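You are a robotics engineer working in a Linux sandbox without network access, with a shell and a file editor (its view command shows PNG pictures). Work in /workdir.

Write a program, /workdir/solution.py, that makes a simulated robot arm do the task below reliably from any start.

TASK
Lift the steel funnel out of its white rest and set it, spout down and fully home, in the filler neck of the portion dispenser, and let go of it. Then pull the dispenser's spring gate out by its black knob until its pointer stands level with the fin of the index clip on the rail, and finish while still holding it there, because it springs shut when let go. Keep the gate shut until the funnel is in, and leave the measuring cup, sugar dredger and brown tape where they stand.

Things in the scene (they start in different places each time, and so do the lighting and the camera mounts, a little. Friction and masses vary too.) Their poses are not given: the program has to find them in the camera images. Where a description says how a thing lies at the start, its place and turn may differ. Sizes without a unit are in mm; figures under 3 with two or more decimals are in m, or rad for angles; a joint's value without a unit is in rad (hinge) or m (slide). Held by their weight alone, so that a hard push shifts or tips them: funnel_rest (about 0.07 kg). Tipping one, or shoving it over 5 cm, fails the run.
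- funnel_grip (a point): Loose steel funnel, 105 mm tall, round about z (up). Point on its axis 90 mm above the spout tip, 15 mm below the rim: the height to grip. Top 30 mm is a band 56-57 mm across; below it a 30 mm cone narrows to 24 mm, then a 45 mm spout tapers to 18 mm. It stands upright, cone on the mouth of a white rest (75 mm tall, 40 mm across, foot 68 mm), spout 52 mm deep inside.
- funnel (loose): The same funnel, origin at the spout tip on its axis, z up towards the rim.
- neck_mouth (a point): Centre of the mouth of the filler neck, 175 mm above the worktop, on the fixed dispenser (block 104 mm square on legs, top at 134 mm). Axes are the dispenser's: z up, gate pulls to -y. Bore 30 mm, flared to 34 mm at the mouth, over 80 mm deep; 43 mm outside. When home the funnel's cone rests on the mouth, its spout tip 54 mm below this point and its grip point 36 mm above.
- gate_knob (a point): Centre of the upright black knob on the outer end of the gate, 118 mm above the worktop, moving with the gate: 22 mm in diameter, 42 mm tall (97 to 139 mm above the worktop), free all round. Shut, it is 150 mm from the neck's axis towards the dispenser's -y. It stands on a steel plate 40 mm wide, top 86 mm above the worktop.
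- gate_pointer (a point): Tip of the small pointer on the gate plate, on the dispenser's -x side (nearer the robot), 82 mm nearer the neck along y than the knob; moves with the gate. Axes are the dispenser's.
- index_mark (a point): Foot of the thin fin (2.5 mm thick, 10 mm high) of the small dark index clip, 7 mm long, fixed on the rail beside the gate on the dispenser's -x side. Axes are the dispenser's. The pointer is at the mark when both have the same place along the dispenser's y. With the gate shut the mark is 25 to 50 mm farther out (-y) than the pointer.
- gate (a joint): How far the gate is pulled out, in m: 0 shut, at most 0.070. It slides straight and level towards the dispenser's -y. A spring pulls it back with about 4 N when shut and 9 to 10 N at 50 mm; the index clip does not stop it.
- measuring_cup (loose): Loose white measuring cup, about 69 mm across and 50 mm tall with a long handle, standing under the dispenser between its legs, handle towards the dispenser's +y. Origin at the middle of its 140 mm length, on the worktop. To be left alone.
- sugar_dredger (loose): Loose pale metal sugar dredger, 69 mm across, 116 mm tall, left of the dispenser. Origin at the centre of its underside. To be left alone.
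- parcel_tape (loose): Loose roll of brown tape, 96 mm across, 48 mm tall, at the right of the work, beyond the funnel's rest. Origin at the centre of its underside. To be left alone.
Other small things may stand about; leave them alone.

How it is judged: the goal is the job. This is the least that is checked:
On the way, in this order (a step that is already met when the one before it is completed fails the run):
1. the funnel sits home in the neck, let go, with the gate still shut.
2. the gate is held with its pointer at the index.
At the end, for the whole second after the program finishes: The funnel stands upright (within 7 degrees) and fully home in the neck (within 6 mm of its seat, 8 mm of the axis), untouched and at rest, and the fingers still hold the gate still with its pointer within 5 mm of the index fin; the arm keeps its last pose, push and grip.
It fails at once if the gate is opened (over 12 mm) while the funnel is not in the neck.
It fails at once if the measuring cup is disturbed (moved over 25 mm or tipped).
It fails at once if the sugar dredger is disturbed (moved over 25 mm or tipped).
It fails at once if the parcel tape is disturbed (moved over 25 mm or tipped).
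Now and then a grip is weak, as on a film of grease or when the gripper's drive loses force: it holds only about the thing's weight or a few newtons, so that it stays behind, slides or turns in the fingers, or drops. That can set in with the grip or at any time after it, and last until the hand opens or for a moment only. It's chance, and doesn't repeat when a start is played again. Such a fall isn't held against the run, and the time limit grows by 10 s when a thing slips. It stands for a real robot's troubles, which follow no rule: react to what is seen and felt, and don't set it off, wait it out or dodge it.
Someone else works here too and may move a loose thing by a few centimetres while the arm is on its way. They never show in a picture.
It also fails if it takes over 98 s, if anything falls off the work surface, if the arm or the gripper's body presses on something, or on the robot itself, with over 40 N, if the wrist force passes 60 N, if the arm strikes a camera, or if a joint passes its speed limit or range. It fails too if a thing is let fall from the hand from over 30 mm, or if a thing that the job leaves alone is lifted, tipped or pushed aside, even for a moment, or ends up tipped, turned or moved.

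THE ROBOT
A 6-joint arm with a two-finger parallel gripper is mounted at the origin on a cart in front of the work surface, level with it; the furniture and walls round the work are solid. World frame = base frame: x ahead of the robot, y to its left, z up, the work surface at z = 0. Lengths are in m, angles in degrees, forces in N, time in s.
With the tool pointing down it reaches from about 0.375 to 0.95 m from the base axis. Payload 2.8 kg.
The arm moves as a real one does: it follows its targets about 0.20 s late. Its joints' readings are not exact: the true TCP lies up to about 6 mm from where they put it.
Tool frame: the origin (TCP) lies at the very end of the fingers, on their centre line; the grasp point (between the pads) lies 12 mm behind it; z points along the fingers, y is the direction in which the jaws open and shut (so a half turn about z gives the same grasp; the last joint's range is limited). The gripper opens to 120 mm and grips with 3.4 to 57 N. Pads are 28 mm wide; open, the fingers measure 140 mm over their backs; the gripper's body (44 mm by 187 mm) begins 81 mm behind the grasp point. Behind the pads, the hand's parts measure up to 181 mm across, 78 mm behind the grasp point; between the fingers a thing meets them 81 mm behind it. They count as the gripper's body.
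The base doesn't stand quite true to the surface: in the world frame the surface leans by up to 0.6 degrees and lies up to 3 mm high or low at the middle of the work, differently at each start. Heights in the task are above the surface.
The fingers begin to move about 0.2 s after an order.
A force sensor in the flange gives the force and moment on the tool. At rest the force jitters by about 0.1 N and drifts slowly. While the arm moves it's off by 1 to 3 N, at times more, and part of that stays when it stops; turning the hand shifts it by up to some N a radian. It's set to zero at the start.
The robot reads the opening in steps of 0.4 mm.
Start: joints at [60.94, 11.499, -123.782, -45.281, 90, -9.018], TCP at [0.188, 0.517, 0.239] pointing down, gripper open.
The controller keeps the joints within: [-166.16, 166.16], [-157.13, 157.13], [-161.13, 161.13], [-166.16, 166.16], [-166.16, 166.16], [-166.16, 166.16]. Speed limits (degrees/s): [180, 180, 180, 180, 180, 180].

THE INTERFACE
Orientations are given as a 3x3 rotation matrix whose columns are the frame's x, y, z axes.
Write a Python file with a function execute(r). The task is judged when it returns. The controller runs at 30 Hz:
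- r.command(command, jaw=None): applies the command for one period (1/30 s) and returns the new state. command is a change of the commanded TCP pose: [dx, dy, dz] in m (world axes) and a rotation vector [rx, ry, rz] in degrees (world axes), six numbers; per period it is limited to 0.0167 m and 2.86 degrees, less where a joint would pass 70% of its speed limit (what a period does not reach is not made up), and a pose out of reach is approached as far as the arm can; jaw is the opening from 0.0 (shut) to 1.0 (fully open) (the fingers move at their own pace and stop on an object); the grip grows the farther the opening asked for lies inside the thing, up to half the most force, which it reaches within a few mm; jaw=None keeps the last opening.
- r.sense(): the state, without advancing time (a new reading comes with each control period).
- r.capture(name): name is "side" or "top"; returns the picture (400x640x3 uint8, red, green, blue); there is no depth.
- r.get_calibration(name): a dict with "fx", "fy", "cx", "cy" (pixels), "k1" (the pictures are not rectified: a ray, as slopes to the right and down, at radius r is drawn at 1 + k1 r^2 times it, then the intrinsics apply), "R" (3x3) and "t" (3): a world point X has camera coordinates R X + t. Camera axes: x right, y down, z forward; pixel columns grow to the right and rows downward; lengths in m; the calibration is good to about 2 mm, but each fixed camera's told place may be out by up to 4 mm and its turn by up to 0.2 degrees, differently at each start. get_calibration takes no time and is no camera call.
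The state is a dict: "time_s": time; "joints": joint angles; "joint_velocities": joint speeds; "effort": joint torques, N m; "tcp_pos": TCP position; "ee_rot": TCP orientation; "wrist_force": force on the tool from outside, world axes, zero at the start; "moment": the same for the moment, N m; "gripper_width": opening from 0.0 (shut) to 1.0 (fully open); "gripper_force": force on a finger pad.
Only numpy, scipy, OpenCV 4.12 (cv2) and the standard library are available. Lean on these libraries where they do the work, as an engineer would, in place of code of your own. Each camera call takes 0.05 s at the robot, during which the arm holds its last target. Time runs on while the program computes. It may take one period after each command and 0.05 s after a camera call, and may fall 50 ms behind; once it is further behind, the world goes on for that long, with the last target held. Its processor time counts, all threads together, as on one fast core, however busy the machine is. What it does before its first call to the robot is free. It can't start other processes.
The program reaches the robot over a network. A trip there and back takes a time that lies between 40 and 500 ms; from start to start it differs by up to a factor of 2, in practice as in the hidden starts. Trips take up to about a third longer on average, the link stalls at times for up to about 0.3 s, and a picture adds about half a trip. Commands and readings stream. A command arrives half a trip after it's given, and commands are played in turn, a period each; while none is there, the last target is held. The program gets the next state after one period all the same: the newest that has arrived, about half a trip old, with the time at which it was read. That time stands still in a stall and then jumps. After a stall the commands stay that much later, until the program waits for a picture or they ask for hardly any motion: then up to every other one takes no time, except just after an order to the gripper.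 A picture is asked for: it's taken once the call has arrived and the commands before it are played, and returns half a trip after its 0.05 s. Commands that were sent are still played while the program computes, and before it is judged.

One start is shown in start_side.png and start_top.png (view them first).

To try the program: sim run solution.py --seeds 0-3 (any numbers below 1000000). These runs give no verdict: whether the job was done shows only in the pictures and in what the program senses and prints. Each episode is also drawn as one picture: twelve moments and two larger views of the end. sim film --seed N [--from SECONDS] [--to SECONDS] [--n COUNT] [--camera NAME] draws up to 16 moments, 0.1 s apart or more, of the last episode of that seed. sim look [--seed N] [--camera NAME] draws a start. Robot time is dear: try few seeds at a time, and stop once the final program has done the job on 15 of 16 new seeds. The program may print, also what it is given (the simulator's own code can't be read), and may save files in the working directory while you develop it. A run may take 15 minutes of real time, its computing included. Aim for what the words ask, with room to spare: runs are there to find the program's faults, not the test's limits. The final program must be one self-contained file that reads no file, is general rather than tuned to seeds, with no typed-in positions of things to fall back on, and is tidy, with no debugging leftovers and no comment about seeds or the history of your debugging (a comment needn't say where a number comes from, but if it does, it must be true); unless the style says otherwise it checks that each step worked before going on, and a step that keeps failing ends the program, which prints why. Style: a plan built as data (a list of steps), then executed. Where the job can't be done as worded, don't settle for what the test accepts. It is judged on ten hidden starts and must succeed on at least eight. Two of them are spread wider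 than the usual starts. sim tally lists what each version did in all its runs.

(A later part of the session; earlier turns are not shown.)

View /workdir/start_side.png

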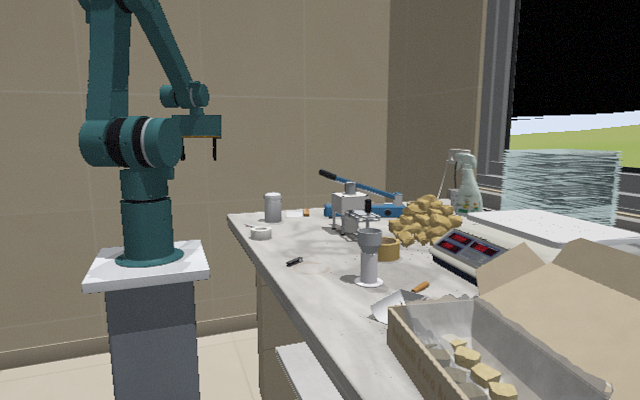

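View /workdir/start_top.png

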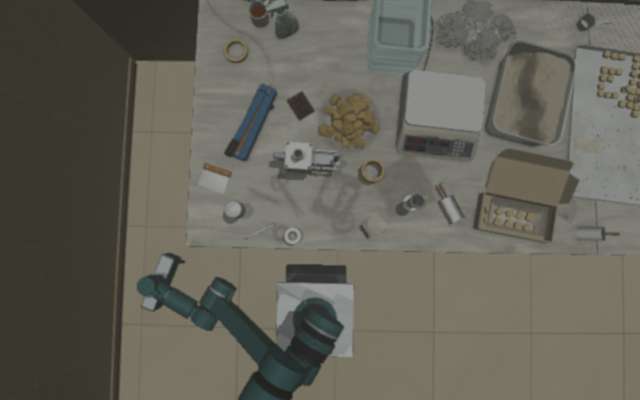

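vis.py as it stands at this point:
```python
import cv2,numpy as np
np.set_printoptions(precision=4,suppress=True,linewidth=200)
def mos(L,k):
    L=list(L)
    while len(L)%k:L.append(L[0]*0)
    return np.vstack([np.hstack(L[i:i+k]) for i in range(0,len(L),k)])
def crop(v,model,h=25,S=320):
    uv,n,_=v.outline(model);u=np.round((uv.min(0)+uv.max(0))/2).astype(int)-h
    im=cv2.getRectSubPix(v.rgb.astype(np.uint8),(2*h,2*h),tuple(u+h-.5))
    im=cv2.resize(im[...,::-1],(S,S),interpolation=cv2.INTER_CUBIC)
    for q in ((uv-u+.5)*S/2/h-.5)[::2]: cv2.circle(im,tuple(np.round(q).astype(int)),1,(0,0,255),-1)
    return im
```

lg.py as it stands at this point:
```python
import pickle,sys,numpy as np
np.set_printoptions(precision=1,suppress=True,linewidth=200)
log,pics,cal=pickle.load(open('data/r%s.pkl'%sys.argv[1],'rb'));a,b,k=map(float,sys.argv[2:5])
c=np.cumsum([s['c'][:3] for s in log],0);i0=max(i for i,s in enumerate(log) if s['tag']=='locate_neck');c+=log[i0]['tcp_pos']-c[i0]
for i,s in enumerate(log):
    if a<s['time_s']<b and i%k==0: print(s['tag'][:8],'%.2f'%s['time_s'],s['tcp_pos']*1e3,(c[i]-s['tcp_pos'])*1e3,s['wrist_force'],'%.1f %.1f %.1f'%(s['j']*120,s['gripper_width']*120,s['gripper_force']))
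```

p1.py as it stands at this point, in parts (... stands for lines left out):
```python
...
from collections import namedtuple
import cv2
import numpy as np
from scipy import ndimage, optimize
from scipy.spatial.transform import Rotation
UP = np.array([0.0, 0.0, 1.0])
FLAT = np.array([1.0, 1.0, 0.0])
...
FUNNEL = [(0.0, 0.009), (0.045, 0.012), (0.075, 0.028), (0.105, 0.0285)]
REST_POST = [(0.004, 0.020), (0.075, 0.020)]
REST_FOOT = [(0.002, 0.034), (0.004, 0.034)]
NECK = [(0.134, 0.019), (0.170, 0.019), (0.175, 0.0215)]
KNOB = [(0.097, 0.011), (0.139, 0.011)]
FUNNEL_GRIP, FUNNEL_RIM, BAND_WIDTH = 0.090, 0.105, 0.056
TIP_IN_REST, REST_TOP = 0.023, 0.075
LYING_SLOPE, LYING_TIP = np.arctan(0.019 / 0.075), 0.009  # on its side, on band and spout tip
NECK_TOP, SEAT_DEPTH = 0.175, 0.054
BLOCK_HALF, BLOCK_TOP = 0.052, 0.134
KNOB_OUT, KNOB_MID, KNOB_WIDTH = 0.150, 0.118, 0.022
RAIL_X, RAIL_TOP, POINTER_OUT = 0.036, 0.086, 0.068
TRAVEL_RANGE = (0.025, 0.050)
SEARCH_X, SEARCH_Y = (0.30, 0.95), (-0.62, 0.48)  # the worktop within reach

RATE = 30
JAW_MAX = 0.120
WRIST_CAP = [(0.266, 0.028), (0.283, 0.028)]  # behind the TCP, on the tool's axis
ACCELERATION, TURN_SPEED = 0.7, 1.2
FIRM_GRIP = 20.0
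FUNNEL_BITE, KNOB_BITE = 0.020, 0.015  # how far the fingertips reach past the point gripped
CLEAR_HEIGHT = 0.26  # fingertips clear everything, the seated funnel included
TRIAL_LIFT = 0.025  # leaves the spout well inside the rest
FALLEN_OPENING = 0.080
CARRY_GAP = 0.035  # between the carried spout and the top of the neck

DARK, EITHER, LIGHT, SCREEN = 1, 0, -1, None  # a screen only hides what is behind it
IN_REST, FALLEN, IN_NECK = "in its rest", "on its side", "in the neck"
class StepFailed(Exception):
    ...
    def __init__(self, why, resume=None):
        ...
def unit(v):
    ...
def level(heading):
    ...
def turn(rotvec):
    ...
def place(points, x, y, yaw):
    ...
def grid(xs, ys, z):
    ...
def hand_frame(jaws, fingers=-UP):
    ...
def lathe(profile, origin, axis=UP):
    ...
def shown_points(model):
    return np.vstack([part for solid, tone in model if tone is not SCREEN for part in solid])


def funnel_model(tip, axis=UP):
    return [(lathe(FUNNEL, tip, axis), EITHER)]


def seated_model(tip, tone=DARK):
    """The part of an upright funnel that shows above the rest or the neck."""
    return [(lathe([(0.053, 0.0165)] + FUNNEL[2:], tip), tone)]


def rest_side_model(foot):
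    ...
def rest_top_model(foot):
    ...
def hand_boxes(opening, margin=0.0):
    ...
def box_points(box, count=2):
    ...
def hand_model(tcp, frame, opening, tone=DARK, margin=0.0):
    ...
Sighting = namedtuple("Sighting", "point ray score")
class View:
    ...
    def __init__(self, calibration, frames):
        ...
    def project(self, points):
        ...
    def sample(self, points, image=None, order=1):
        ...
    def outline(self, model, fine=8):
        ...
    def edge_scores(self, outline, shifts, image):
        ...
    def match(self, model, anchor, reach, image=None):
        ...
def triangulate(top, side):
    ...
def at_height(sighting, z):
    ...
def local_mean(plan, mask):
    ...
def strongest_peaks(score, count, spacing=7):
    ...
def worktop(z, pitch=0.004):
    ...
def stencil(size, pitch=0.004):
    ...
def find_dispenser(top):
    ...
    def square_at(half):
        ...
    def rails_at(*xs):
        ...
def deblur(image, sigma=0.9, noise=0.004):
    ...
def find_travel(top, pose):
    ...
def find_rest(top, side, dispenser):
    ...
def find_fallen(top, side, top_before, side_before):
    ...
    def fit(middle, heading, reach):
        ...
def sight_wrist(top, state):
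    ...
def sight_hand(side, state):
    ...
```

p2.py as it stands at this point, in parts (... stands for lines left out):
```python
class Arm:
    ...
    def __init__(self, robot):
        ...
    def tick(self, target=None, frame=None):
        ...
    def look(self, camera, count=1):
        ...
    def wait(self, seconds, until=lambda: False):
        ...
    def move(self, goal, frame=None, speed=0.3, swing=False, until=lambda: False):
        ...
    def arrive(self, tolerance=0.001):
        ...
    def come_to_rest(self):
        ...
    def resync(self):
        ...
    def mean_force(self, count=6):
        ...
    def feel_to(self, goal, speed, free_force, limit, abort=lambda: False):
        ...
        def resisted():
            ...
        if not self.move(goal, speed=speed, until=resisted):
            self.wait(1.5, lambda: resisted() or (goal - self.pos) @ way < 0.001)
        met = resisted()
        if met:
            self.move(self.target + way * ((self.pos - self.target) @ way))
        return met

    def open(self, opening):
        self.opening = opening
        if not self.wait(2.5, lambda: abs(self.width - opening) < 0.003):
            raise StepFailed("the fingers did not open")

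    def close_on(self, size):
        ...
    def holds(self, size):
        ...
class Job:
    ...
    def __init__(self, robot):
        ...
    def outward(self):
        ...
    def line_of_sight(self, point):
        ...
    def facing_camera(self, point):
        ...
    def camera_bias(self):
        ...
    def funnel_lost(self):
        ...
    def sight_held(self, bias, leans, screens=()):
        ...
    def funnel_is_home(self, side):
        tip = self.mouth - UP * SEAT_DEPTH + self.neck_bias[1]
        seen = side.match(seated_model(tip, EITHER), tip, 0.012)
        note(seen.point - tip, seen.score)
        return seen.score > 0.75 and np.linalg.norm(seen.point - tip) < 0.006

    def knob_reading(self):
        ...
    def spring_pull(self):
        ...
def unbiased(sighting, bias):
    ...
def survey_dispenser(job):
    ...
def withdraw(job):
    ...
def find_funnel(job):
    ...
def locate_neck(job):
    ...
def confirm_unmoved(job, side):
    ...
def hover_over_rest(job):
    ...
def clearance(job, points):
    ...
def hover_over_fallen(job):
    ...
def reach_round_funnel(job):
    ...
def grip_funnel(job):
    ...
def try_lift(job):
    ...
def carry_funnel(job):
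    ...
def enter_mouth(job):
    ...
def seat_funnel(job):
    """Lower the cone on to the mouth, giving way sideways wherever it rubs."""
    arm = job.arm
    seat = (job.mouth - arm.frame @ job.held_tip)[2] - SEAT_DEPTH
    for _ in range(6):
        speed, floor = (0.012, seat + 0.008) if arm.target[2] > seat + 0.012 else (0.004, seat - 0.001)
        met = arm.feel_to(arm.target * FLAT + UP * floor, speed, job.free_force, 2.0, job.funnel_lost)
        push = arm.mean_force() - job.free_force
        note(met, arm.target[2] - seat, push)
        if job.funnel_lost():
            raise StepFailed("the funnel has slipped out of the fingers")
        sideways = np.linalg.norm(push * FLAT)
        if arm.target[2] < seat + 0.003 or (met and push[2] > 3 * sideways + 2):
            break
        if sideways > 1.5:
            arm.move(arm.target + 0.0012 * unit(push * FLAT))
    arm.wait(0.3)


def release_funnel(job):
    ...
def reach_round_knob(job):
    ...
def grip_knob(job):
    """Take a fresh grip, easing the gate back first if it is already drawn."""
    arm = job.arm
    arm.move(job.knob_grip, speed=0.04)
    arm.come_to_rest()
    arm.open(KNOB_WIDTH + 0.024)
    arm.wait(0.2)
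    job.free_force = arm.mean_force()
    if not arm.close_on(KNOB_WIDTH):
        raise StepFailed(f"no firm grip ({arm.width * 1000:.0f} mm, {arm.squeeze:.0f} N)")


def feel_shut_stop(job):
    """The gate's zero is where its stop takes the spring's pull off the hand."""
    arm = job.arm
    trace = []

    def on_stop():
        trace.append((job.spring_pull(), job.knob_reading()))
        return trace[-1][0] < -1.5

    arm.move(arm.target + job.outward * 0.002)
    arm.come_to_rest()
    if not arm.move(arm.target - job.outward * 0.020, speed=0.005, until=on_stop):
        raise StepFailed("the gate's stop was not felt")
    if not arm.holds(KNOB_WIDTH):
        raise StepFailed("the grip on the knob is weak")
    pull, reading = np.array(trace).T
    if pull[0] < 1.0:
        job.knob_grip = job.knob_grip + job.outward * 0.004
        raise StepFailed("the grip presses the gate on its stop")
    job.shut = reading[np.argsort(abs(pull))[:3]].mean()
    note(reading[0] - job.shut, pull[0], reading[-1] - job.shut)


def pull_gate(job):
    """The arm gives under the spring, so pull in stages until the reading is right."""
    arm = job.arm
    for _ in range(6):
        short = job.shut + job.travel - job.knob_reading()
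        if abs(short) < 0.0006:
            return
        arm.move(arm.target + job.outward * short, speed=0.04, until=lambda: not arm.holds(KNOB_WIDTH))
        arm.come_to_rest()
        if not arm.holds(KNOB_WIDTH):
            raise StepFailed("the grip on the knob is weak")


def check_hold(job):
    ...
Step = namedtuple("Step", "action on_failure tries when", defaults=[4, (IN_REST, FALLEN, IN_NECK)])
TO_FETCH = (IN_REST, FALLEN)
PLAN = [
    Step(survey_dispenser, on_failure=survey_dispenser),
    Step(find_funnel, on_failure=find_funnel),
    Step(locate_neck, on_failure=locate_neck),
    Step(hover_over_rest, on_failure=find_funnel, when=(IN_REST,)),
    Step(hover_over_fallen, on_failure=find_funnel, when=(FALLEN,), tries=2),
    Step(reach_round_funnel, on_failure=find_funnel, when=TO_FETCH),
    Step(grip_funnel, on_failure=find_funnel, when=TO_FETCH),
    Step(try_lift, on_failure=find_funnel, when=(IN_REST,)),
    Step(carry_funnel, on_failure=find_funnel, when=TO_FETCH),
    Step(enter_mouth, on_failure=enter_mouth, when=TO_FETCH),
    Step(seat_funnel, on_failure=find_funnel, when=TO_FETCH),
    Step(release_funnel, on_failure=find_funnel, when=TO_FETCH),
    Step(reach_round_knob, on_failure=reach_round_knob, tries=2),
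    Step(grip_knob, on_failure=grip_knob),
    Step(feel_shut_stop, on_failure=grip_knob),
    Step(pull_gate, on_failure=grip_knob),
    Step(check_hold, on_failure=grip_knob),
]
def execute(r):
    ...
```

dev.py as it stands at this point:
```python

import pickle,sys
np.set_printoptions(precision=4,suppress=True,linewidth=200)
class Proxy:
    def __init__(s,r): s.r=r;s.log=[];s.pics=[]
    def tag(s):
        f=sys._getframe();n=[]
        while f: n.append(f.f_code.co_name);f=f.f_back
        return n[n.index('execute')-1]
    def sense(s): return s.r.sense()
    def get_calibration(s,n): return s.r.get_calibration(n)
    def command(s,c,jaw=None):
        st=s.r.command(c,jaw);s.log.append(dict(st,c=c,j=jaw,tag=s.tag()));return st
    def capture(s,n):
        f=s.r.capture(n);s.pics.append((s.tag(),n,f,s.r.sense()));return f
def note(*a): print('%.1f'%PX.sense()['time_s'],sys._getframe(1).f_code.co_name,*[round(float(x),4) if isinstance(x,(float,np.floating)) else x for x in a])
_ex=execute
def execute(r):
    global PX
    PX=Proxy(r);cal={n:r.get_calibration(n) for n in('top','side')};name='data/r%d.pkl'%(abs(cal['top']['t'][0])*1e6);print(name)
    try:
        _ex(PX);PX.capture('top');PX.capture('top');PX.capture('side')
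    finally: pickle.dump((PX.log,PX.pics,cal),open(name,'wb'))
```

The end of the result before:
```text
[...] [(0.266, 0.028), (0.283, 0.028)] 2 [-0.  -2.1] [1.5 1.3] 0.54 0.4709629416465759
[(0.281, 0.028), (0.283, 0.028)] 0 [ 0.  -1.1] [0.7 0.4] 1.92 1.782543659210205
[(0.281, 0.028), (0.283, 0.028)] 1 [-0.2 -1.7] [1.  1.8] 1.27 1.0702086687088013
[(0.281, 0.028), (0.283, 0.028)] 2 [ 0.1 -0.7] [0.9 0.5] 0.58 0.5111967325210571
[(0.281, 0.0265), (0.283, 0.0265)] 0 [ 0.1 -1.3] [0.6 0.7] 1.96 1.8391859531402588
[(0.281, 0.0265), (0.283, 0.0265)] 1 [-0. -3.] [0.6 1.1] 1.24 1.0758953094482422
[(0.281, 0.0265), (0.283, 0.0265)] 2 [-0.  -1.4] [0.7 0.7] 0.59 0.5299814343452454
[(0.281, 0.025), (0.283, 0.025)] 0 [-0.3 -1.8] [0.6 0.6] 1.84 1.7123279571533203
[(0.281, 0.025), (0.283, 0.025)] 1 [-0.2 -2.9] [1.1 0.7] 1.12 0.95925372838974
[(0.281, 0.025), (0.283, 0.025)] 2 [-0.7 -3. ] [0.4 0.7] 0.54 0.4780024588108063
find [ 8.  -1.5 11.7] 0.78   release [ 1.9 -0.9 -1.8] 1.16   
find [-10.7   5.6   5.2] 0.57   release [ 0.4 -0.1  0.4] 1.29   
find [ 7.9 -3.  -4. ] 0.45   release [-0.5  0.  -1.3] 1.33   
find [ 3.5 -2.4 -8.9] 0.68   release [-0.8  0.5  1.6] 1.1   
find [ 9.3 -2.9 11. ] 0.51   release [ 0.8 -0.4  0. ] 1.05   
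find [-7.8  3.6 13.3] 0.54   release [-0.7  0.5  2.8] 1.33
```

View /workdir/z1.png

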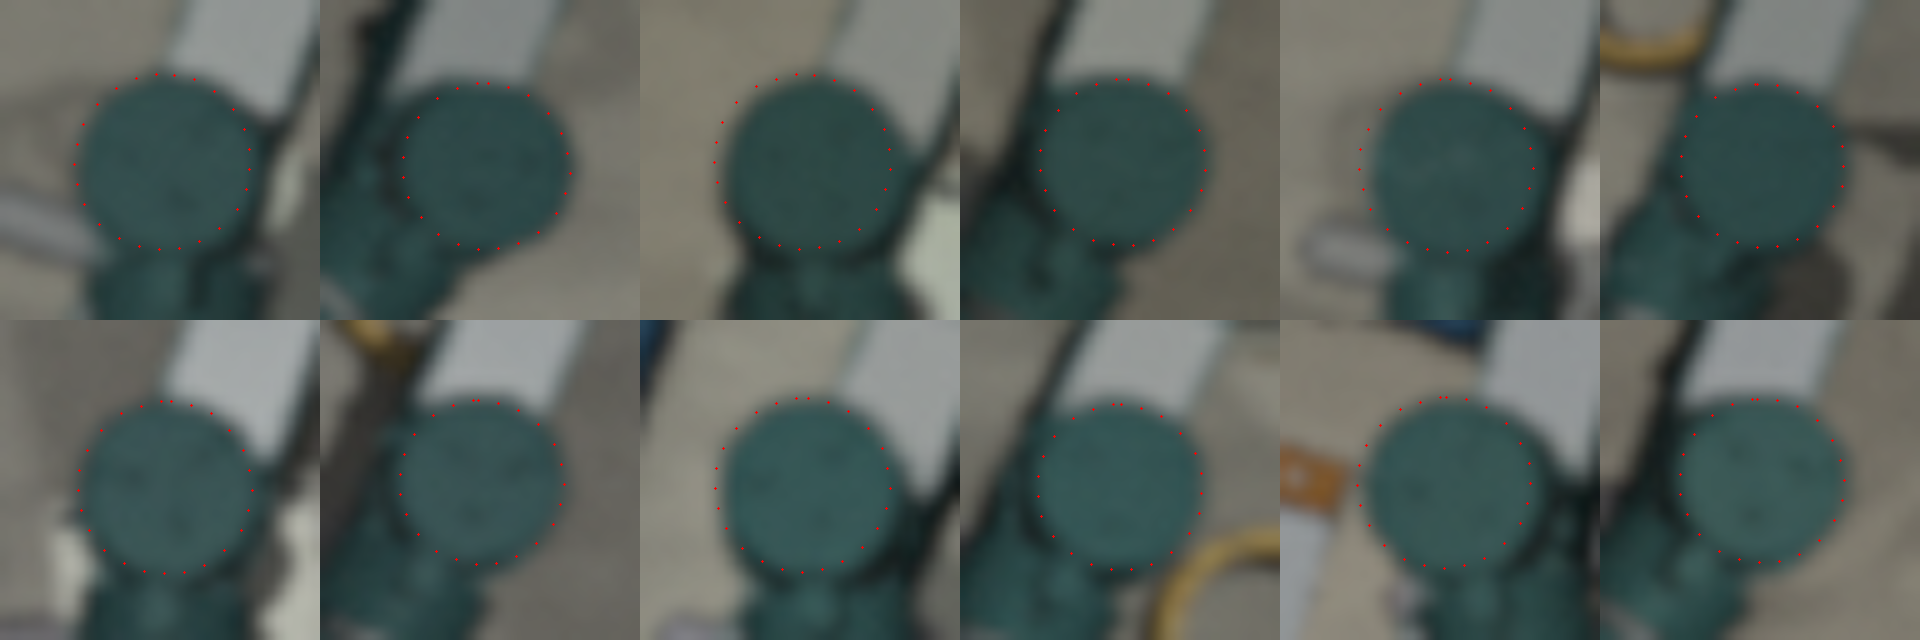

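```bash
cd /workdir; python3 - <<'E'
s=open('p1.py').read()
s=s.replace("[(0.266, 0.028), (0.283, 0.028)]","[(0.281, 0.028), (0.283, 0.028)]")
s=s.replace("def seated_model(tip, tone=DARK):","def seated_model(tip):").replace("FUNNEL[2:], tip), tone)]","FUNNEL[2:], tip), DARK)]").replace("above the rest or the neck","above the rest")
s=s.replace("FIRM_GRIP = 20.0","FIRM_GRIP = 20.0\nGIVE = 2.5e-5  # sideways speed per newton of side load while sliding the gate")
open('p1.py','w').write(s)
s=open('p2.py').read()
s=s.replace('''        tip = self.mouth - UP * SEAT_DEPTH + self.neck_bias[1]
        seen = side.match(seated_model(tip, EITHER), tip, 0.012)
''','''        mouth = self.mouth + self.neck_bias[1]
        tip = mouth - UP * SEAT_DEPTH
        model = [(lathe(NECK, mouth - UP * NECK_TOP), SCREEN)] + funnel_model(tip)
        seen = side.match(model, tip, 0.012, side.rgb - self.side.rgb)
''').replace("seen.score > 0.75 and","seen.score > 0.6 and")
s=s.replace('''    def open(self, opening):''','''    def slide(self, way, distance, free_force, speed=0.018, until=lambda: False):
        """Move along a guide, giving way to side loads and slowing down while they are high."""
        ticks = 0
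        while distance > 0:
            load = self.force - free_force
            load -= way * (load @ way)
            ticks += 1
            ease = min(1.0, ticks / 12, max(0.15, 1.4 - np.linalg.norm(load) / 15))
            advance = min(distance, speed * ease / RATE)
            distance -= advance
            self.tick(self.target + way * advance + load * GIVE / RATE)
            if until():
                return True
        return False

    def open(self, opening):''')
s=s.replace('''    arm.move(job.knob_grip, speed=0.04)
    arm.come_to_rest()
''','''    drawn = (arm.target - job.knob_grip) @ job.outward
    if abs(drawn) > 0.001:
        arm.slide(-job.outward * np.sign(drawn), abs(drawn), job.free_force, speed=0.03)
        arm.wait(0.3)
''')
s=s.replace("arm.move(arm.target + job.outward * short, speed=0.04, until=lambda: not arm.holds(KNOB_WIDTH))","arm.slide(job.outward * np.sign(short), abs(short), job.free_force,\n                  until=lambda: not arm.holds(KNOB_WIDTH))")
s=s.replace("arm.move(arm.target - job.outward * 0.020, speed=0.005, until=on_stop)","arm.slide(-job.outward, 0.020, job.free_force, speed=0.005, until=on_stop)")
s=s.replace('''    arm.move(arm.target + job.outward * 0.002)
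    arm.come_to_rest()
''','''    arm.wait(0.2)
    if job.spring_pull() < 2.0:
        arm.slide(job.outward, 0.015, job.free_force, speed=0.005, until=lambda: job.spring_pull() > 2.0)
        arm.come_to_rest()
    if job.spring_pull() < 1.0:
        raise StepFailed("the gate's spring is not felt")
''')
a=s.index("    if pull[0] < 1.0:");b=s.index("    job.shut = reading")
s=s[:a]+s[b:]
s=s.replace("if arm.target[2] < seat + 0.003 or","if arm.target[2] < seat + 0.005 or")
open('p2.py','w').write(s)
s=open('dev.py').read()
s=s.replace("        st=s.r.command(c,jaw);","""        if DROP and s.tag()=='carry_funnel':
            s.n=getattr(s,'n',0)+1
            if s.k<s.n<s.k+9: jaw=.52
        st=s.r.command(c,jaw);""").replace("print(name)","print(name);PX.k=30+int(name[6:-4])%22").replace("'data/r%d.pkl'%(abs(cal['top']['t'][0])*1e6)","'data/r%d.pkl'%(abs(cal['top']['t'][0])*1e6+DROP*1e6)")
open('dev.py','w').write(s+"DROP=0\n")
E
cat > mk.sh <<'E'
cat p1.py p2.py dev.py > d.py; (cat d.py; echo DROP=1) > dd.py; cat p1.py p2.py | grep -v '^ *note(' > solution.py
E
sh mk.sh; sim run dd.py --seeds 4-7
```

```text
seed 4: ran (74.37 s, 1.71 s of it while the program computed)
  peaks (forces smoothed over 0.04 s; joint_speed as a share of its limit): {'wrist_N': 30.68, 'joint_speed': 0.47}
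  printed:
    data/r1007778.pkl
    2.7 survey_dispenser [ 0.6835  0.1206 -0.2488] 0.0407 [ 0.0037 -0.0016  0.0006] 1.6384
    3.6 find_funnel [ 0.5753 -0.2719  0.0005] 1.3011 1.1354 1.0272
    8.0 camera_bias [-0.0029  0.0016 -0.0005] [ 0.0007 -0.0001  0.0058]
    8.0 locate_neck [0.6867 0.1196 0.1697] [0.0003 0.0007 0.0352]
    11.7 camera_bias [-0.0043  0.0005 -0.0007] [ 0.0029 -0.0011  0.0037]
    11.7 confirm_unmoved [-0.0001 -0.0003 -0.0013] 1.1854 1.1354
    14.0 confirm_unmoved [-0.0004 -0.0002 -0.0013] 1.2096 1.1354
    17.0 sight_held [-0.0006  0.0003 -0.005 ] [ 0.001  -0.0007  1.    ] 1.8408 0.0568 28.4529
    19.0 s, carry_funnel: the funnel has slipped out of the fingers
    22.9 funnel_is_home [ 0.0034 -0.0011  0.0037] 0.1596
    23.1 find_funnel [ 0.5536 -0.4203 -0.0019] 0.8964 0.6358 0.3926
    23.7 find_funnel [ 0.5685 -0.3064  0.009 ] [-0.9694  0.      0.2456] 1.6137
    23.7 hover_over_fallen [0.015, 0.015, 0.015, 0.015, 0.015]
    28.0 camera_bias [-0.0032  0.0022 -0.0007] [ 0.0032 -0.0014  0.0046]
    39.4 sight_held [-0.0028  0.0014  0.0013] [ 0.     -0.0001  1.    ] 1.2421 0.0564 28.4953
    45.9 seat_funnel True 0.0128 [-7.626  -5.8683  5.4556]
    46.6 seat_funnel True 0.0098 [-5.0578 -6.159   3.1303]
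    47.2 seat_funnel True 0.0095 [-1.7656 -5.1933  3.7849]
    47.8 seat_funnel True 0.0083 [ 1.8506 -4.1157  1.9788]
    48.5 seat_funnel True 0.0082 [ 0.9131 -2.1706  1.4316]
    50.9 seat_funnel True 0.0034 [-6.4667 -3.3616  5.1394]
    53.0 funnel_is_home [ 0.0008 -0.0005 -0.0013] 1.045
    53.4 reach_round_knob [ 0.0015 -0.0007  0.0001] 2.2863
    62.2 feel_shut_stop 0.0008 3.4144 -0.0
    71.9 check_hold 0.0 8.2477 [0.2465 8.4471 8.3922] 0.0213
    Done: the funnel is home and the gate is held 40.7 mm out.
seed 5: ran (71.04 s, 1.77 s of it while the program computed)
  peaks (forces smoothed over 0.04 s; joint_speed as a share of its limit): {'wrist_N': 29.61, 'joint_speed': 0.44}
  printed:
    data/r1008017.pkl
    3.0 survey_dispenser [ 0.5313  0.2296 -0.1114] 0.0409 [-0.0029  0.0013  0.0033] 1.877
    4.1 find_funnel [ 0.4755 -0.287  -0.0002] 1.318 1.8632 1.6858
    7.8 camera_bias [0.0008 0.0015 0.0004] [-0.0015  0.0006  0.0088]
    7.8 locate_neck [0.5295 0.2293 0.1697] [-0.001   0.0011  0.0361]
    11.8 camera_bias [ 0.0004  0.0004 -0.    ] [0.0015 0.0001 0.0078]
    11.8 confirm_unmoved [0.     0.0001 0.0003] 1.8027 1.8632
    14.3 confirm_unmoved [0.     0.0001 0.0003] 1.8585 1.8632
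    17.5 sight_held [ 0.0001 -0.0004 -0.0016] [ 0.0023 -0.0021  1.    ] 2.2769 0.0564 28.4908
    20.1 s, carry_funnel: the funnel has slipped out of the fingers
    23.4 funnel_is_home [-0.0052  0.0027  0.0118] 0.1621
    23.6 find_funnel [ 0.7266 -0.3715  0.0012] 0.7963 0.8288 0.6955
    24.2 find_funnel [ 0.5623 -0.0491  0.0089] [0.6611 0.709  0.2456] 2.4181
    24.2 hover_over_fallen [np.float64(0.011506538847596061), np.float64(0.013914365290533673), np.float64(0.010270746039831176), 0.015, np.float64(0.0102542840002953)]
    28.0 camera_bias [0.0004 0.0019 0.0001] [-0.0014  0.0005  0.0093]
    40.7 sight_held [ 0.0038 -0.0013 -0.0036] [-0.0335  0.0101  0.9994] 1.5232 0.0568 28.4362
    47.1 seat_funnel False 0.008 [0.1955 0.3867 0.5109]
    48.7 seat_funnel True 0.005 [-4.7132 -5.0344  5.0075]
    51.0 funnel_is_home [0. 0. 0.] 1.3844
    51.4 reach_round_knob [ 0.0016 -0.0006 -0.0005] 2.3869
    60.6 feel_shut_stop 0.0004 3.6975 -0.0
    68.4 check_hold 0.0005 8.8466 [3.0048 8.5656 3.6897] 0.0213
    Done: the funnel is home and the gate is held 40.9 mm out.
seed 6: stopped at 33.71 s: the force at the wrist passed 60 N (33.71 s, 1.87 s of it while the program computed)
  peaks (forces smoothed over 0.04 s; joint_speed as a share of its limit): {'wrist_N': 60.93, 'joint_speed': 0.51}
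  printed:
    data/r1019894.pkl
    2.9 survey_dispenser [ 0.6427 -0.0051 -0.0362] 0.0333 [-0.0014  0.001   0.0025] 1.5617
    3.9 find_funnel [ 0.5185 -0.3075 -0.0002] 1.0985 1.1684 1.0603
    8.3 camera_bias [0.003  0.0005 0.0006] [ 0.0026 -0.001   0.0069]
    8.3 locate_neck [ 0.638  -0.0045  0.1708] [-0.0017  0.001   0.0374]
    11.9 camera_bias [ 0.0036 -0.0026  0.0009] [ 0.0039 -0.0011  0.0066]
    11.9 confirm_unmoved [ 0.0008 -0.0007 -0.0009] 1.2365 1.1684
    14.3 confirm_unmoved [ 0.0008 -0.0006 -0.0006] 1.2146 1.1684
    17.6 sight_held [ 0.0002  0.0006 -0.0025] [ 0.0003 -0.0007  1.    ] 1.5103 0.0564 28.485
    20.1 s, carry_funnel: the funnel has slipped out of the fingers
    23.7 funnel_is_home [-0.0068  0.0017 -0.0108] 0.1448
    23.9 find_funnel [ 0.6838  0.3425 -0.0012] 0.7021 0.7659 0.252
    24.6 find_funnel [ 0.6937 -0.2327  0.0088] [-0.556  -0.7941  0.2456] 1.9168
    24.6 hover_over_fallen [np.float64(0.01460960778118886), np.float64(0.004211816967108178), 0.015, np.float64(0.0), 0.015]
    29.4 camera_bias [ 0.0033 -0.0013  0.0009] [ 0.0017 -0.001   0.0074]
seed 7: ran (82.92 s, 2.32 s of it while the program computed)
  peaks (forces smoothed over 0.04 s; joint_speed as a share of its limit): {'wrist_N': 14.3, 'joint_speed': 0.42}
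  printed:
    data/r1014368.pkl
    3.6 survey_dispenser [ 0.6378  0.0857 -0.1324] 0.0276 [-0.0049  0.0022  0.0007] 1.8942
    4.8 find_funnel [ 0.3845 -0.3615  0.0003] 1.0722 1.8263 1.947
    9.4 camera_bias [0.003  0.0022 0.0007] [-0.0029  0.0013  0.0043]
    9.4 locate_neck [0.6346 0.0838 0.1717] [-0.0002  0.0004  0.0385]
    14.0 camera_bias [ 0.0048  0.0002 -0.    ] [0.0003 0.0002 0.0038]
    14.0 confirm_unmoved [ 0.0003 -0.      0.0003] 1.8432 1.8263
    16.5 confirm_unmoved [ 0.0003 -0.      0.0003] 1.8405 1.8263
    20.0 sight_held [-0.0001 -0.0003 -0.0014] [ 0.0016 -0.0021  1.    ] 2.3779 0.0553 28.4937
    22.4 s, carry_funnel: the funnel has slipped out of the fingers
    26.6 funnel_is_home [-0.0081  0.0043  0.0077] 0.1627
    26.8 find_funnel [ 0.6199 -0.0436 -0.0025] 0.8033 0.9442 1.3539
    27.7 find_funnel [ 0.4899 -0.2763  0.0094] [0.709  0.6611 0.2456] 1.8648
    27.7 hover_over_fallen [0.015, 0.015, 0.015, np.float64(0.0030443182242438313), 0.015]
    32.3 camera_bias [0.0037 0.0014 0.0003] [-0.0015  0.0006  0.0054]
    44.1 sight_held [-0.0012  0.0004 -0.0034] [ 0.0321 -0.0138  0.9994] 1.1764 0.0549 28.4536
    48.6 s, enter_mouth: the spout missed the mouth
    49.1 sight_held [-0.0004  0.0002  0.0013] [0.0002 0.0001 1.    ] 1.2408 0.0549 28.4592
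    53.2 s, enter_mouth: the spout missed the mouth
    53.8 sight_held [-0.0013  0.0005 -0.0003] [ 0.0322 -0.014   0.9994] 1.2944 0.0549 28.4693
    60.9 seat_funnel False 0.008 [-0.3105 -0.0803  0.2213]
    62.6 seat_funnel True 0.0058 [0.6652 2.6942 3.5414]
    63.2 seat_funnel True 0.0044 [1.053  4.587  5.3471]
    65.8 funnel_is_home [ 0.0021 -0.0004  0.0049] 1.0893
    66.3 reach_round_knob [-0.0011  0.0005 -0.    ] 2.0857
    75.2 feel_shut_stop 0.0 2.7394 -0.0
    79.8 check_hold 0.0003 7.5794 [-2.567   7.9881  1.7203] 0.0213
    Done: the funnel is home and the gate is held 27.6 mm out.
seed 4 drawn, picture: /workdir/pics/film_24_4.png
seed 5 drawn, picture: /workdir/pics/film_24_5.png
seed 6 drawn, picture: /workdir/pics/film_24_6.png
seed 7 drawn, picture: /workdir/pics/film_24_7.png
4 run
```

View /workdir/pics/film_24_6.png

```bash
cd /workdir; cat > fl.py <<'E'
import pickle,sys
from p1 import *
from vis import *
L=[]
for nm in sys.argv[1:]:
    log,pics,cal=pickle.load(open('data/r%s.pkl'%nm,'rb'))
    V=lambda tag,n:View(cal[n],[p[2] for p in pics if p[0].startswith(tag) and p[1]==n][-1:])
    t,s=V('find','top'),V('find','side');g,ax=find_fallen(t,s,V('surv','top'),V('surv','side'));m=funnel_model(g.point,ax)
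    P=find_dispenser(V('surv','top'));N=place([0,0,.16],*P)
    L+=[crop(t,m,22,380),crop(s,m,32,380),crop(V('enter','side'),[(lathe([(.1,.002),(.11,.002)],N),0)],40,380),crop(V('release','side'),[(lathe([(0,.002),(.01,.002)],N),0)],25,380),crop(V('capture','top'),[(lathe([(.065,.0285),(.066,.0285)],N),0)],18,380)]
    pk={}
    for q in log: pk[q['tag']]=max(pk.get(q['tag'],(0,)),(round(float(np.linalg.norm(q['wrist_force']))),round(q['time_s'],1)))
    print(g.score,pk);J=np.array([q['joints'] for q in log]);print(J.min(0),J.max(0))
cv2.imwrite('z1.png',mos(L,5))
E
python3 fl.py 1007778 1008017 1014368; python3 lg.py 1007778 61 72 10;python3 lg.py 1014368 35 41 8; python3 lg.py 1014368 45.5 48 6
```

View /workdir/z1.png

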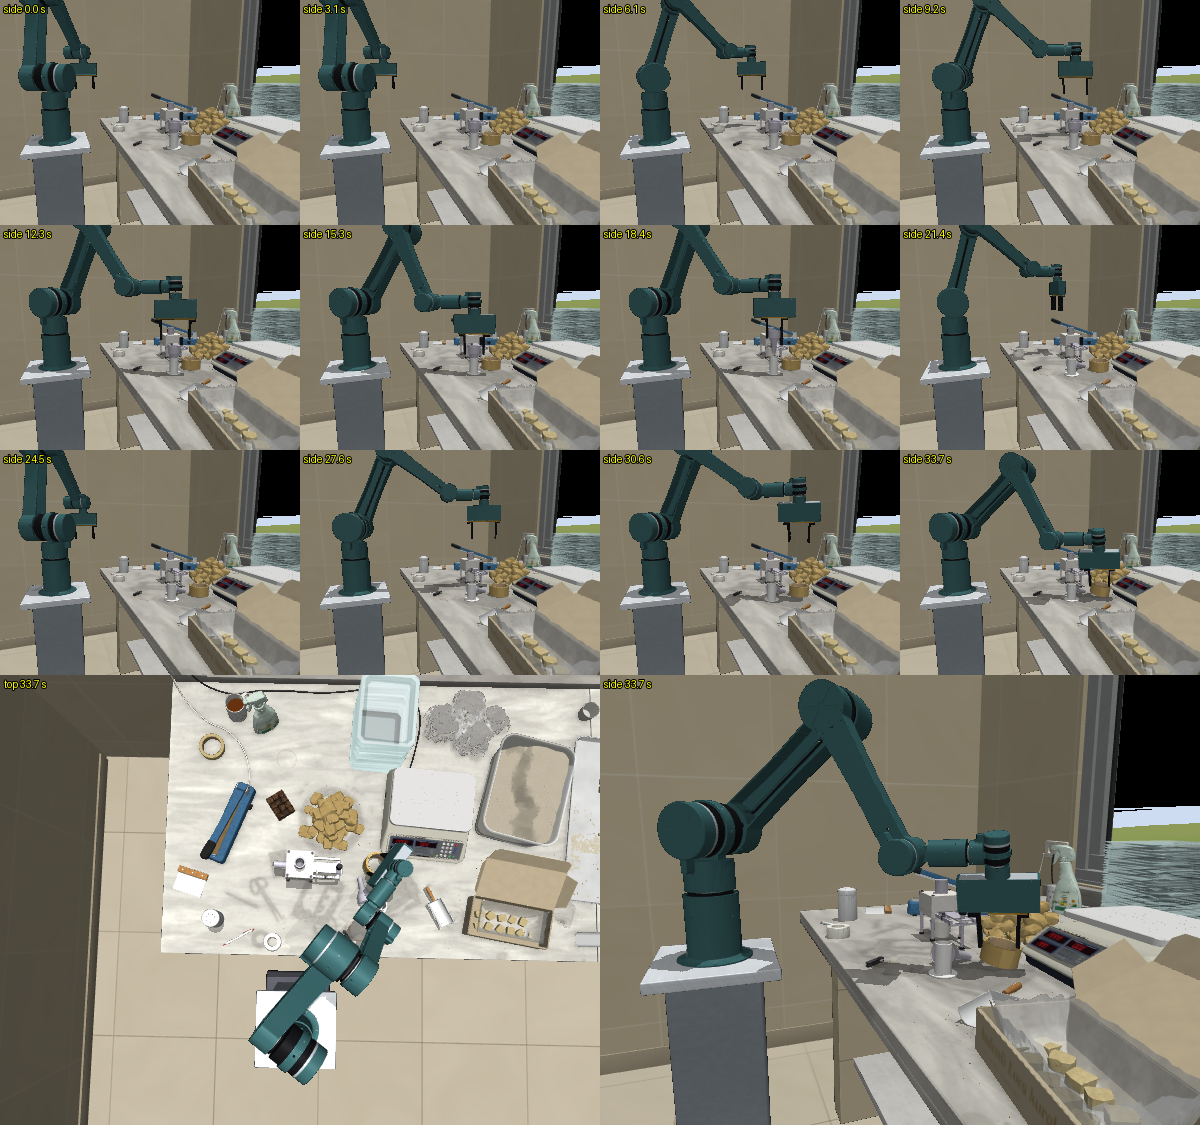

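```text
1.6164619270581753 {'locate_neck': (4, 5.1), 'hover_over_rest': (3, 10.2), 'reach_round_funnel': (4, 32.5), 'grip_funnel': (3, 34.6), 'try_lift': (2, 16.6), 'carry_funnel': (5, 37.0), 'find_funnel': (4, 19.4), 'hover_over_fallen': (4, 30.8), 'enter_mouth': (3, 42.8), 'seat_funnel': (12, 45.9), 'release_funnel': (9, 51.3), 'reach_round_knob': (5, 58.0), 'grip_knob': (8, 60.6), 'feel_shut_stop': (8, 62.0), 'pull_gate': (31, 65.1), 'check_hold': (16, 71.7)}
[ -48.3132   11.3401 -135.4354 -117.8933   39.3258  -94.0638] [ 60.9438  61.7093 -89.4718 -16.2307 108.4081   4.5524]
2.413489942947649 {'locate_neck': (3, 5.8), 'hover_over_rest': (3, 10.2), 'reach_round_funnel': (5, 32.8), 'grip_funnel': (4, 35.1), 'try_lift': (2, 16.9), 'carry_funnel': (6, 36.4), 'find_funnel': (7, 21.3), 'hover_over_fallen': (5, 30.0), 'enter_mouth': (5, 44.8), 'seat_funnel': (11, 49.0), 'release_funnel': (11, 49.4), 'reach_round_knob': (4, 56.6), 'grip_knob': (7, 59.0), 'feel_shut_stop': (7, 60.0), 'pull_gate': (29, 63.4), 'check_hold': (11, 68.4)}
[ -40.2421    5.2311 -135.1203  -74.8101   60.6507 -112.7952] [ 60.9418  53.1007 -77.3587  16.0632 119.7378   5.898 ]
1.8676614467581487 {'locate_neck': (3, 6.6), 'hover_over_rest': (3, 10.2), 'reach_round_funnel': (3, 37.1), 'grip_funnel': (2, 38.1), 'try_lift': (3, 19.2), 'carry_funnel': (4, 40.3), 'find_funnel': (4, 23.4), 'hover_over_fallen': (4, 28.7), 'enter_mouth': (15, 47.7), 'seat_funnel': (6, 63.5), 'release_funnel': (6, 64.0), 'reach_round_knob': (3, 71.2), 'grip_knob': (3, 73.8), 'feel_shut_stop': (5, 75.2), 'pull_gate': (12, 76.1), 'check_hold': (7, 79.8)}
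[ -53.3195    4.0226 -133.3239  -75.592    67.4904 -123.3535] [ 60.9397  47.5515 -99.1853  -7.0153 136.2534  -6.3432]
feel_shu 61.35 [650.4 -28.8  97.6] [0.5 0.9 0.2] [ 3.2  6.5 -1.4] 10.0 21.3 28.5
feel_shu 61.69 [650.4 -28.8  97.5] [0.9 2.6 0.2] [ 3.7  6.7 -1.1] 10.0 21.3 28.5
feel_shu 62.02 [650.6 -28.1  97.5] [1.1 3.5 0.2] [1.7 7.2 3.2] 10.0 21.3 28.5
pull_gat 62.34 [650.7 -28.2  97.5] [1.3 4.4 0.2] [-2.6 -0.9  6. ] 10.0 21.3 28.5
pull_gat 62.68 [650.7 -28.2  97.5] [0.3 0.4 0.3] [-5.7 -4.2  7.2] 10.0 21.3 28.5
pull_gat 63.01 [650.7 -28.2  97.5] [-1.1 -4.7  0.4] [-6.  -4.2  7.4] 10.0 21.3 28.5
pull_gat 63.35 [650.7 -28.2  97.5] [-2.3 -9.4  0.5] [-7.   3.4  9.7] 10.0 21.3 28.5
pull_gat 63.69 [650.5 -29.5  97.4] [ -2.8 -10.7   0.6] [-9.3 10.6 14.6] 10.0 21.3 28.5
pull_gat 64.02 [649.7 -32.3  97.3] [-2.4 -8.8  0.8] [-12.8  11.5  20.7] 10.0 21.3 28.5
pull_gat 64.36 [649.5 -33.5  97.3] [-2.5 -8.5  1. ] [-13.3  12.   22.5] 10.0 21.3 28.5
pull_gat 64.68 [649.3 -34.2  97.3] [-2.7 -8.5  1.2] [-13.9  12.6  23.7] 10.0 21.3 28.5
pull_gat 65.01 [649.1 -35.   97.3] [-2.9 -8.6  1.4] [-13.4  12.5  24.9] 10.0 21.3 28.5
pull_gat 65.35 [648.8 -36.1  97.4] [-2.8 -8.3  1.5] [-9.8 12.3 20.6] 10.0 21.3 28.5
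pull_gat 65.68 [648.5 -37.1  97.4] [-2.9 -8.2  1.7] [-8.2 11.5 18.2] 10.0 21.3 28.5
pull_gat 66.02 [648.3 -38.   97.4] [-2.9 -8.2  1.8] [-6.8 11.3 16.8] 10.0 21.3 28.5
pull_gat 66.35 [648.  -38.9  97.4] [-3.1 -8.6  1.9] [-5.1 11.3 14.9] 10.0 21.3 28.5
pull_gat 66.67 [647.7 -40.1  97.4] [-3.4 -9.6  2. ] [-3.7 10.9 13.6] 10.0 21.3 28.5
pull_gat 67.02 [647.1 -42.2  97.4] [ -3.7 -10.5   2.1] [-2.9 10.1 12.6] 10.0 21.3 28.5
pull_gat 67.34 [646.5 -44.7  97.5] [ -3.9 -11.5   2.1] [-2.5 10.8 11.4] 10.0 21.3 28.5
pull_gat 67.68 [645.7 -48.   97.5] [ -4.1 -12.    2.2] [-0.6 11.5 10.4] 10.0 21.3 28.5
pull_gat 67.99 [644.8 -51.4  97.5] [ -3.9 -11.3   2.2] [ 0.  11.5 10.1] 10.0 21.3 28.5
pull_gat 68.35 [643.9 -54.9  97.5] [-3.  -7.7  2.2] [-0.3 10.9 10.5] 10.0 21.3 28.5
pull_gat 68.68 [643.8 -55.3  97.5] [-2.9 -7.4  2.2] [-0.1 11.6 10.7] 10.0 21.3 28.5
pull_gat 69.01 [643.8 -55.3  97.5] [ -3.7 -10.    2.3] [-0.2 11.6 10. ] 10.0 21.3 28.5
pull_gat 69.35 [643.4 -56.9  97.5] [ -4.4 -13.    2.3] [ 0.6 11.5  9.5] 10.0 21.3 28.5
pull_gat 69.67 [642.4 -60.8  97.6] [ -4.7 -13.9   2.4] [ 1.1 11.9  9. ] 10.0 21.3 28.5
pull_gat 70.02 [641.2 -65.5  97.6] [-3.5 -9.4  2.4] [ 1.3 12.4  8.8] 10.0 21.3 28.5
pull_gat 70.32 [640.9 -66.8  97.6] [-3.2 -8.   2.4] [ 1.8 12.3  8.3] 10.0 21.3 28.5
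pull_gat 70.68 [640.9 -66.9  97.6] [-3.3 -8.6  2.4] [ 1.4 12.6  8.8] 10.0 21.3 28.5
pull_gat 71.01 [640.8 -67.2  97.6] [-3.2 -8.3  2.4] [ 1.6 12.6  8.7] 10.0 21.3 28.5
pull_gat 71.27 [640.7 -67.4  97.6] [-3.2 -8.   2.4] [ 1.1 12.2  9. ] 10.0 21.3 28.5
check_ho 71.69 [640.7 -67.4  97.6] [-3.2 -8.   2.4] [ 0.9 12.2  9.1] 10.0 21.3 28.5
hover_ov 35.17 [ 544.4 -224.5   88.2] [-0.3  0.1 -8.5] [ 0.3 -1.4 -0.5] 80.0 80.0 0.0
hover_ov 35.43 [ 544.8 -224.9   80.9] [-0.6  0.4 -1.2] [ 0.2 -1.1  0.1] 80.0 80.0 0.0
reach_ro 35.71 [ 544.4 -224.7   80.1] [-0.2  0.2 -2.9] [ 0.1 -0.9 -0.1] 80.0 80.0 0.0
reach_ro 35.98 [ 544.2 -224.6   79.8] [ -0.    0.1 -15.9] [ 0.1 -0.8 -0.7] 80.0 80.0 0.0
reach_ro 36.21 [ 544.3 -224.6   75.6] [ -0.2   0.2 -25.1] [-0.2 -0.9  0.5] 80.0 80.0 0.0
reach_ro 36.50 [ 544.  -224.5   61.9] [  0.2   0.1 -24.7] [ 0.5 -0.4 -0.2] 80.0 80.0 0.0
reach_ro 36.77 [ 543.4 -224.3   49.3] [  0.8  -0.2 -25.4] [ 0.2 -0.9  0.4] 80.0 80.0 0.0
reach_ro 37.03 [ 541.9 -223.6   35.5] [  2.2  -0.8 -24.8] [ 0.8 -1.3  0.2] 80.0 80.0 0.0
reach_ro 37.31 [ 543.6 -223.9   22.6] [  0.5  -0.6 -12.9] [ 0.1 -0.5  0.2] 80.0 80.0 0.0
reach_ro 37.55 [ 543.7 -223.9   11.6] [ 0.5 -0.5 -1.9] [ 0.8 -0.4 -1.3] 80.0 80.0 0.0
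grip_fun 37.83 [ 544.4 -224.2   10. ] [-0.2 -0.2 -0.3] [ 0.6 -0.8 -1. ] 76.0 80.0 0.0
grip_fun 38.10 [ 544.3 -224.2    9.8] [-0.2 -0.2 -0.1] [ 0.6 -0.4 -0.8] 76.0 80.0 0.0
grip_fun 38.36 [ 544.3 -224.2    9.7] [-0.1 -0.3  0. ] [ 0.5 -0.3 -0.6] 70.0 75.9 0.0
grip_fun 38.62 [ 544.3 -224.1    9.7] [-0.1 -0.3  0. ] [ 0.6 -0.3 -1. ] 62.0 75.9 0.0
grip_fun 38.86 [ 544.3 -224.2    9.7] [-0.1 -0.3  0. ] [ 0.5 -0.3 -0.8] 54.0 71.8 0.0
grip_fun 39.17 [ 544.2 -224.2    9.7] [-0.1 -0.3  0. ] [ 0.8 -0.3 -0.8] 46.0 63.2 0.0
carry_fu 39.42 [ 544.3 -224.1    9.7] [-0.1 -0.3  0.1] [ 0.2 -0.1 -0.8] 44.0 56.8 28.4
carry_fu 39.70 [ 544.3 -224.1    9.7] [-0.1 -0.3 28.4] [ 0.4 -0.4 -0.6] 44.0 56.8 28.3
carry_fu 39.97 [ 544.3 -224.1    9.7] [ -0.1  -0.3 105.7] [ 0.3 -0.1 -0.1] 44.0 56.8 28.3
carry_fu 40.23 [ 547.6 -225.4   41.5] [ -3.4   1.  154. ] [ 0.1 -0.6 -1.8] 44.0 56.8 28.4
carry_fu 40.49 [ 545.5 -224.6  109.5] [ -1.3   0.1 158.2] [ 0.2 -1.9 -2.3] 44.0 56.8 28.4
carry_fu 40.76 [ 544.4 -224.2  187.2] [-0.3 -0.2 96.9] [ 0.4 -1.5 -3.1] 44.0 54.9 28.5
enter_mo 45.54 [631.3  99.9 259.4] [-0.1  0.  -1.1] [-0.4 -0.9 -0.3] 44.0 54.9 28.5
enter_mo 45.74 [631.3  99.9 259.3] [-0.  -0.  -2.6] [ 0.1 -0.6 -0.5] 44.0 54.9 28.5
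enter_mo 45.95 [631.3  99.9 258.9] [-0.1  0.  -3.8] [-0.1 -0.8 -0.4] 44.0 54.9 28.5
enter_mo 46.12 [631.2  99.9 257.7] [ 0.   0.  -4.2] [-0.3 -1.  -0.5] 44.0 54.9 28.5
enter_mo 46.35 [631.2  99.9 256. ] [ 0.   0.  -4.1] [-0.9 -0.9 -0.9] 44.0 54.9 28.5
enter_mo 46.54 [631.2  99.9 254.5] [ 0.   0.  -4.2] [-0.  -1.1 -0.9] 44.0 54.9 28.5
enter_mo 46.73 [631.2  99.9 253. ] [ 0.   0.  -4.3] [-0.6 -1.4 -0.4] 44.0 54.9 28.5
enter_mo 46.95 [631.5  99.9 251.6] [-0.3 -0.  -4.6] [-1.3 -1.2  1.1] 44.0 54.9 28.4
enter_mo 47.15 [632.5 100.  251.6] [-1.3 -0.1 -2.6] [-3.1 -1.6  7.8] 44.0 54.9 28.4
enter_mo 47.34 [633.6 100.2 251.6] [-2.4 -0.2  2.2] [-3.6 -2.3 12.4] 44.0 54.9 28.4
enter_mo 47.54 [634.4 100.2 251.7] [-3.2 -0.3 28.6] [-3.9 -2.6 14.1] 44.0 54.9 28.3
enter_mo 47.75 [634.4 100.2 251.7] [-3.2 -0.3 35.5] [-2.7 -2.3 13.6] 44.0 54.9 28.3
enter_mo 47.94 [626.7 100.5 253.4] [ 4.5 -0.6 33.8] [-1.9 -0.8 -2.7] 44.0 54.9 28.5
```

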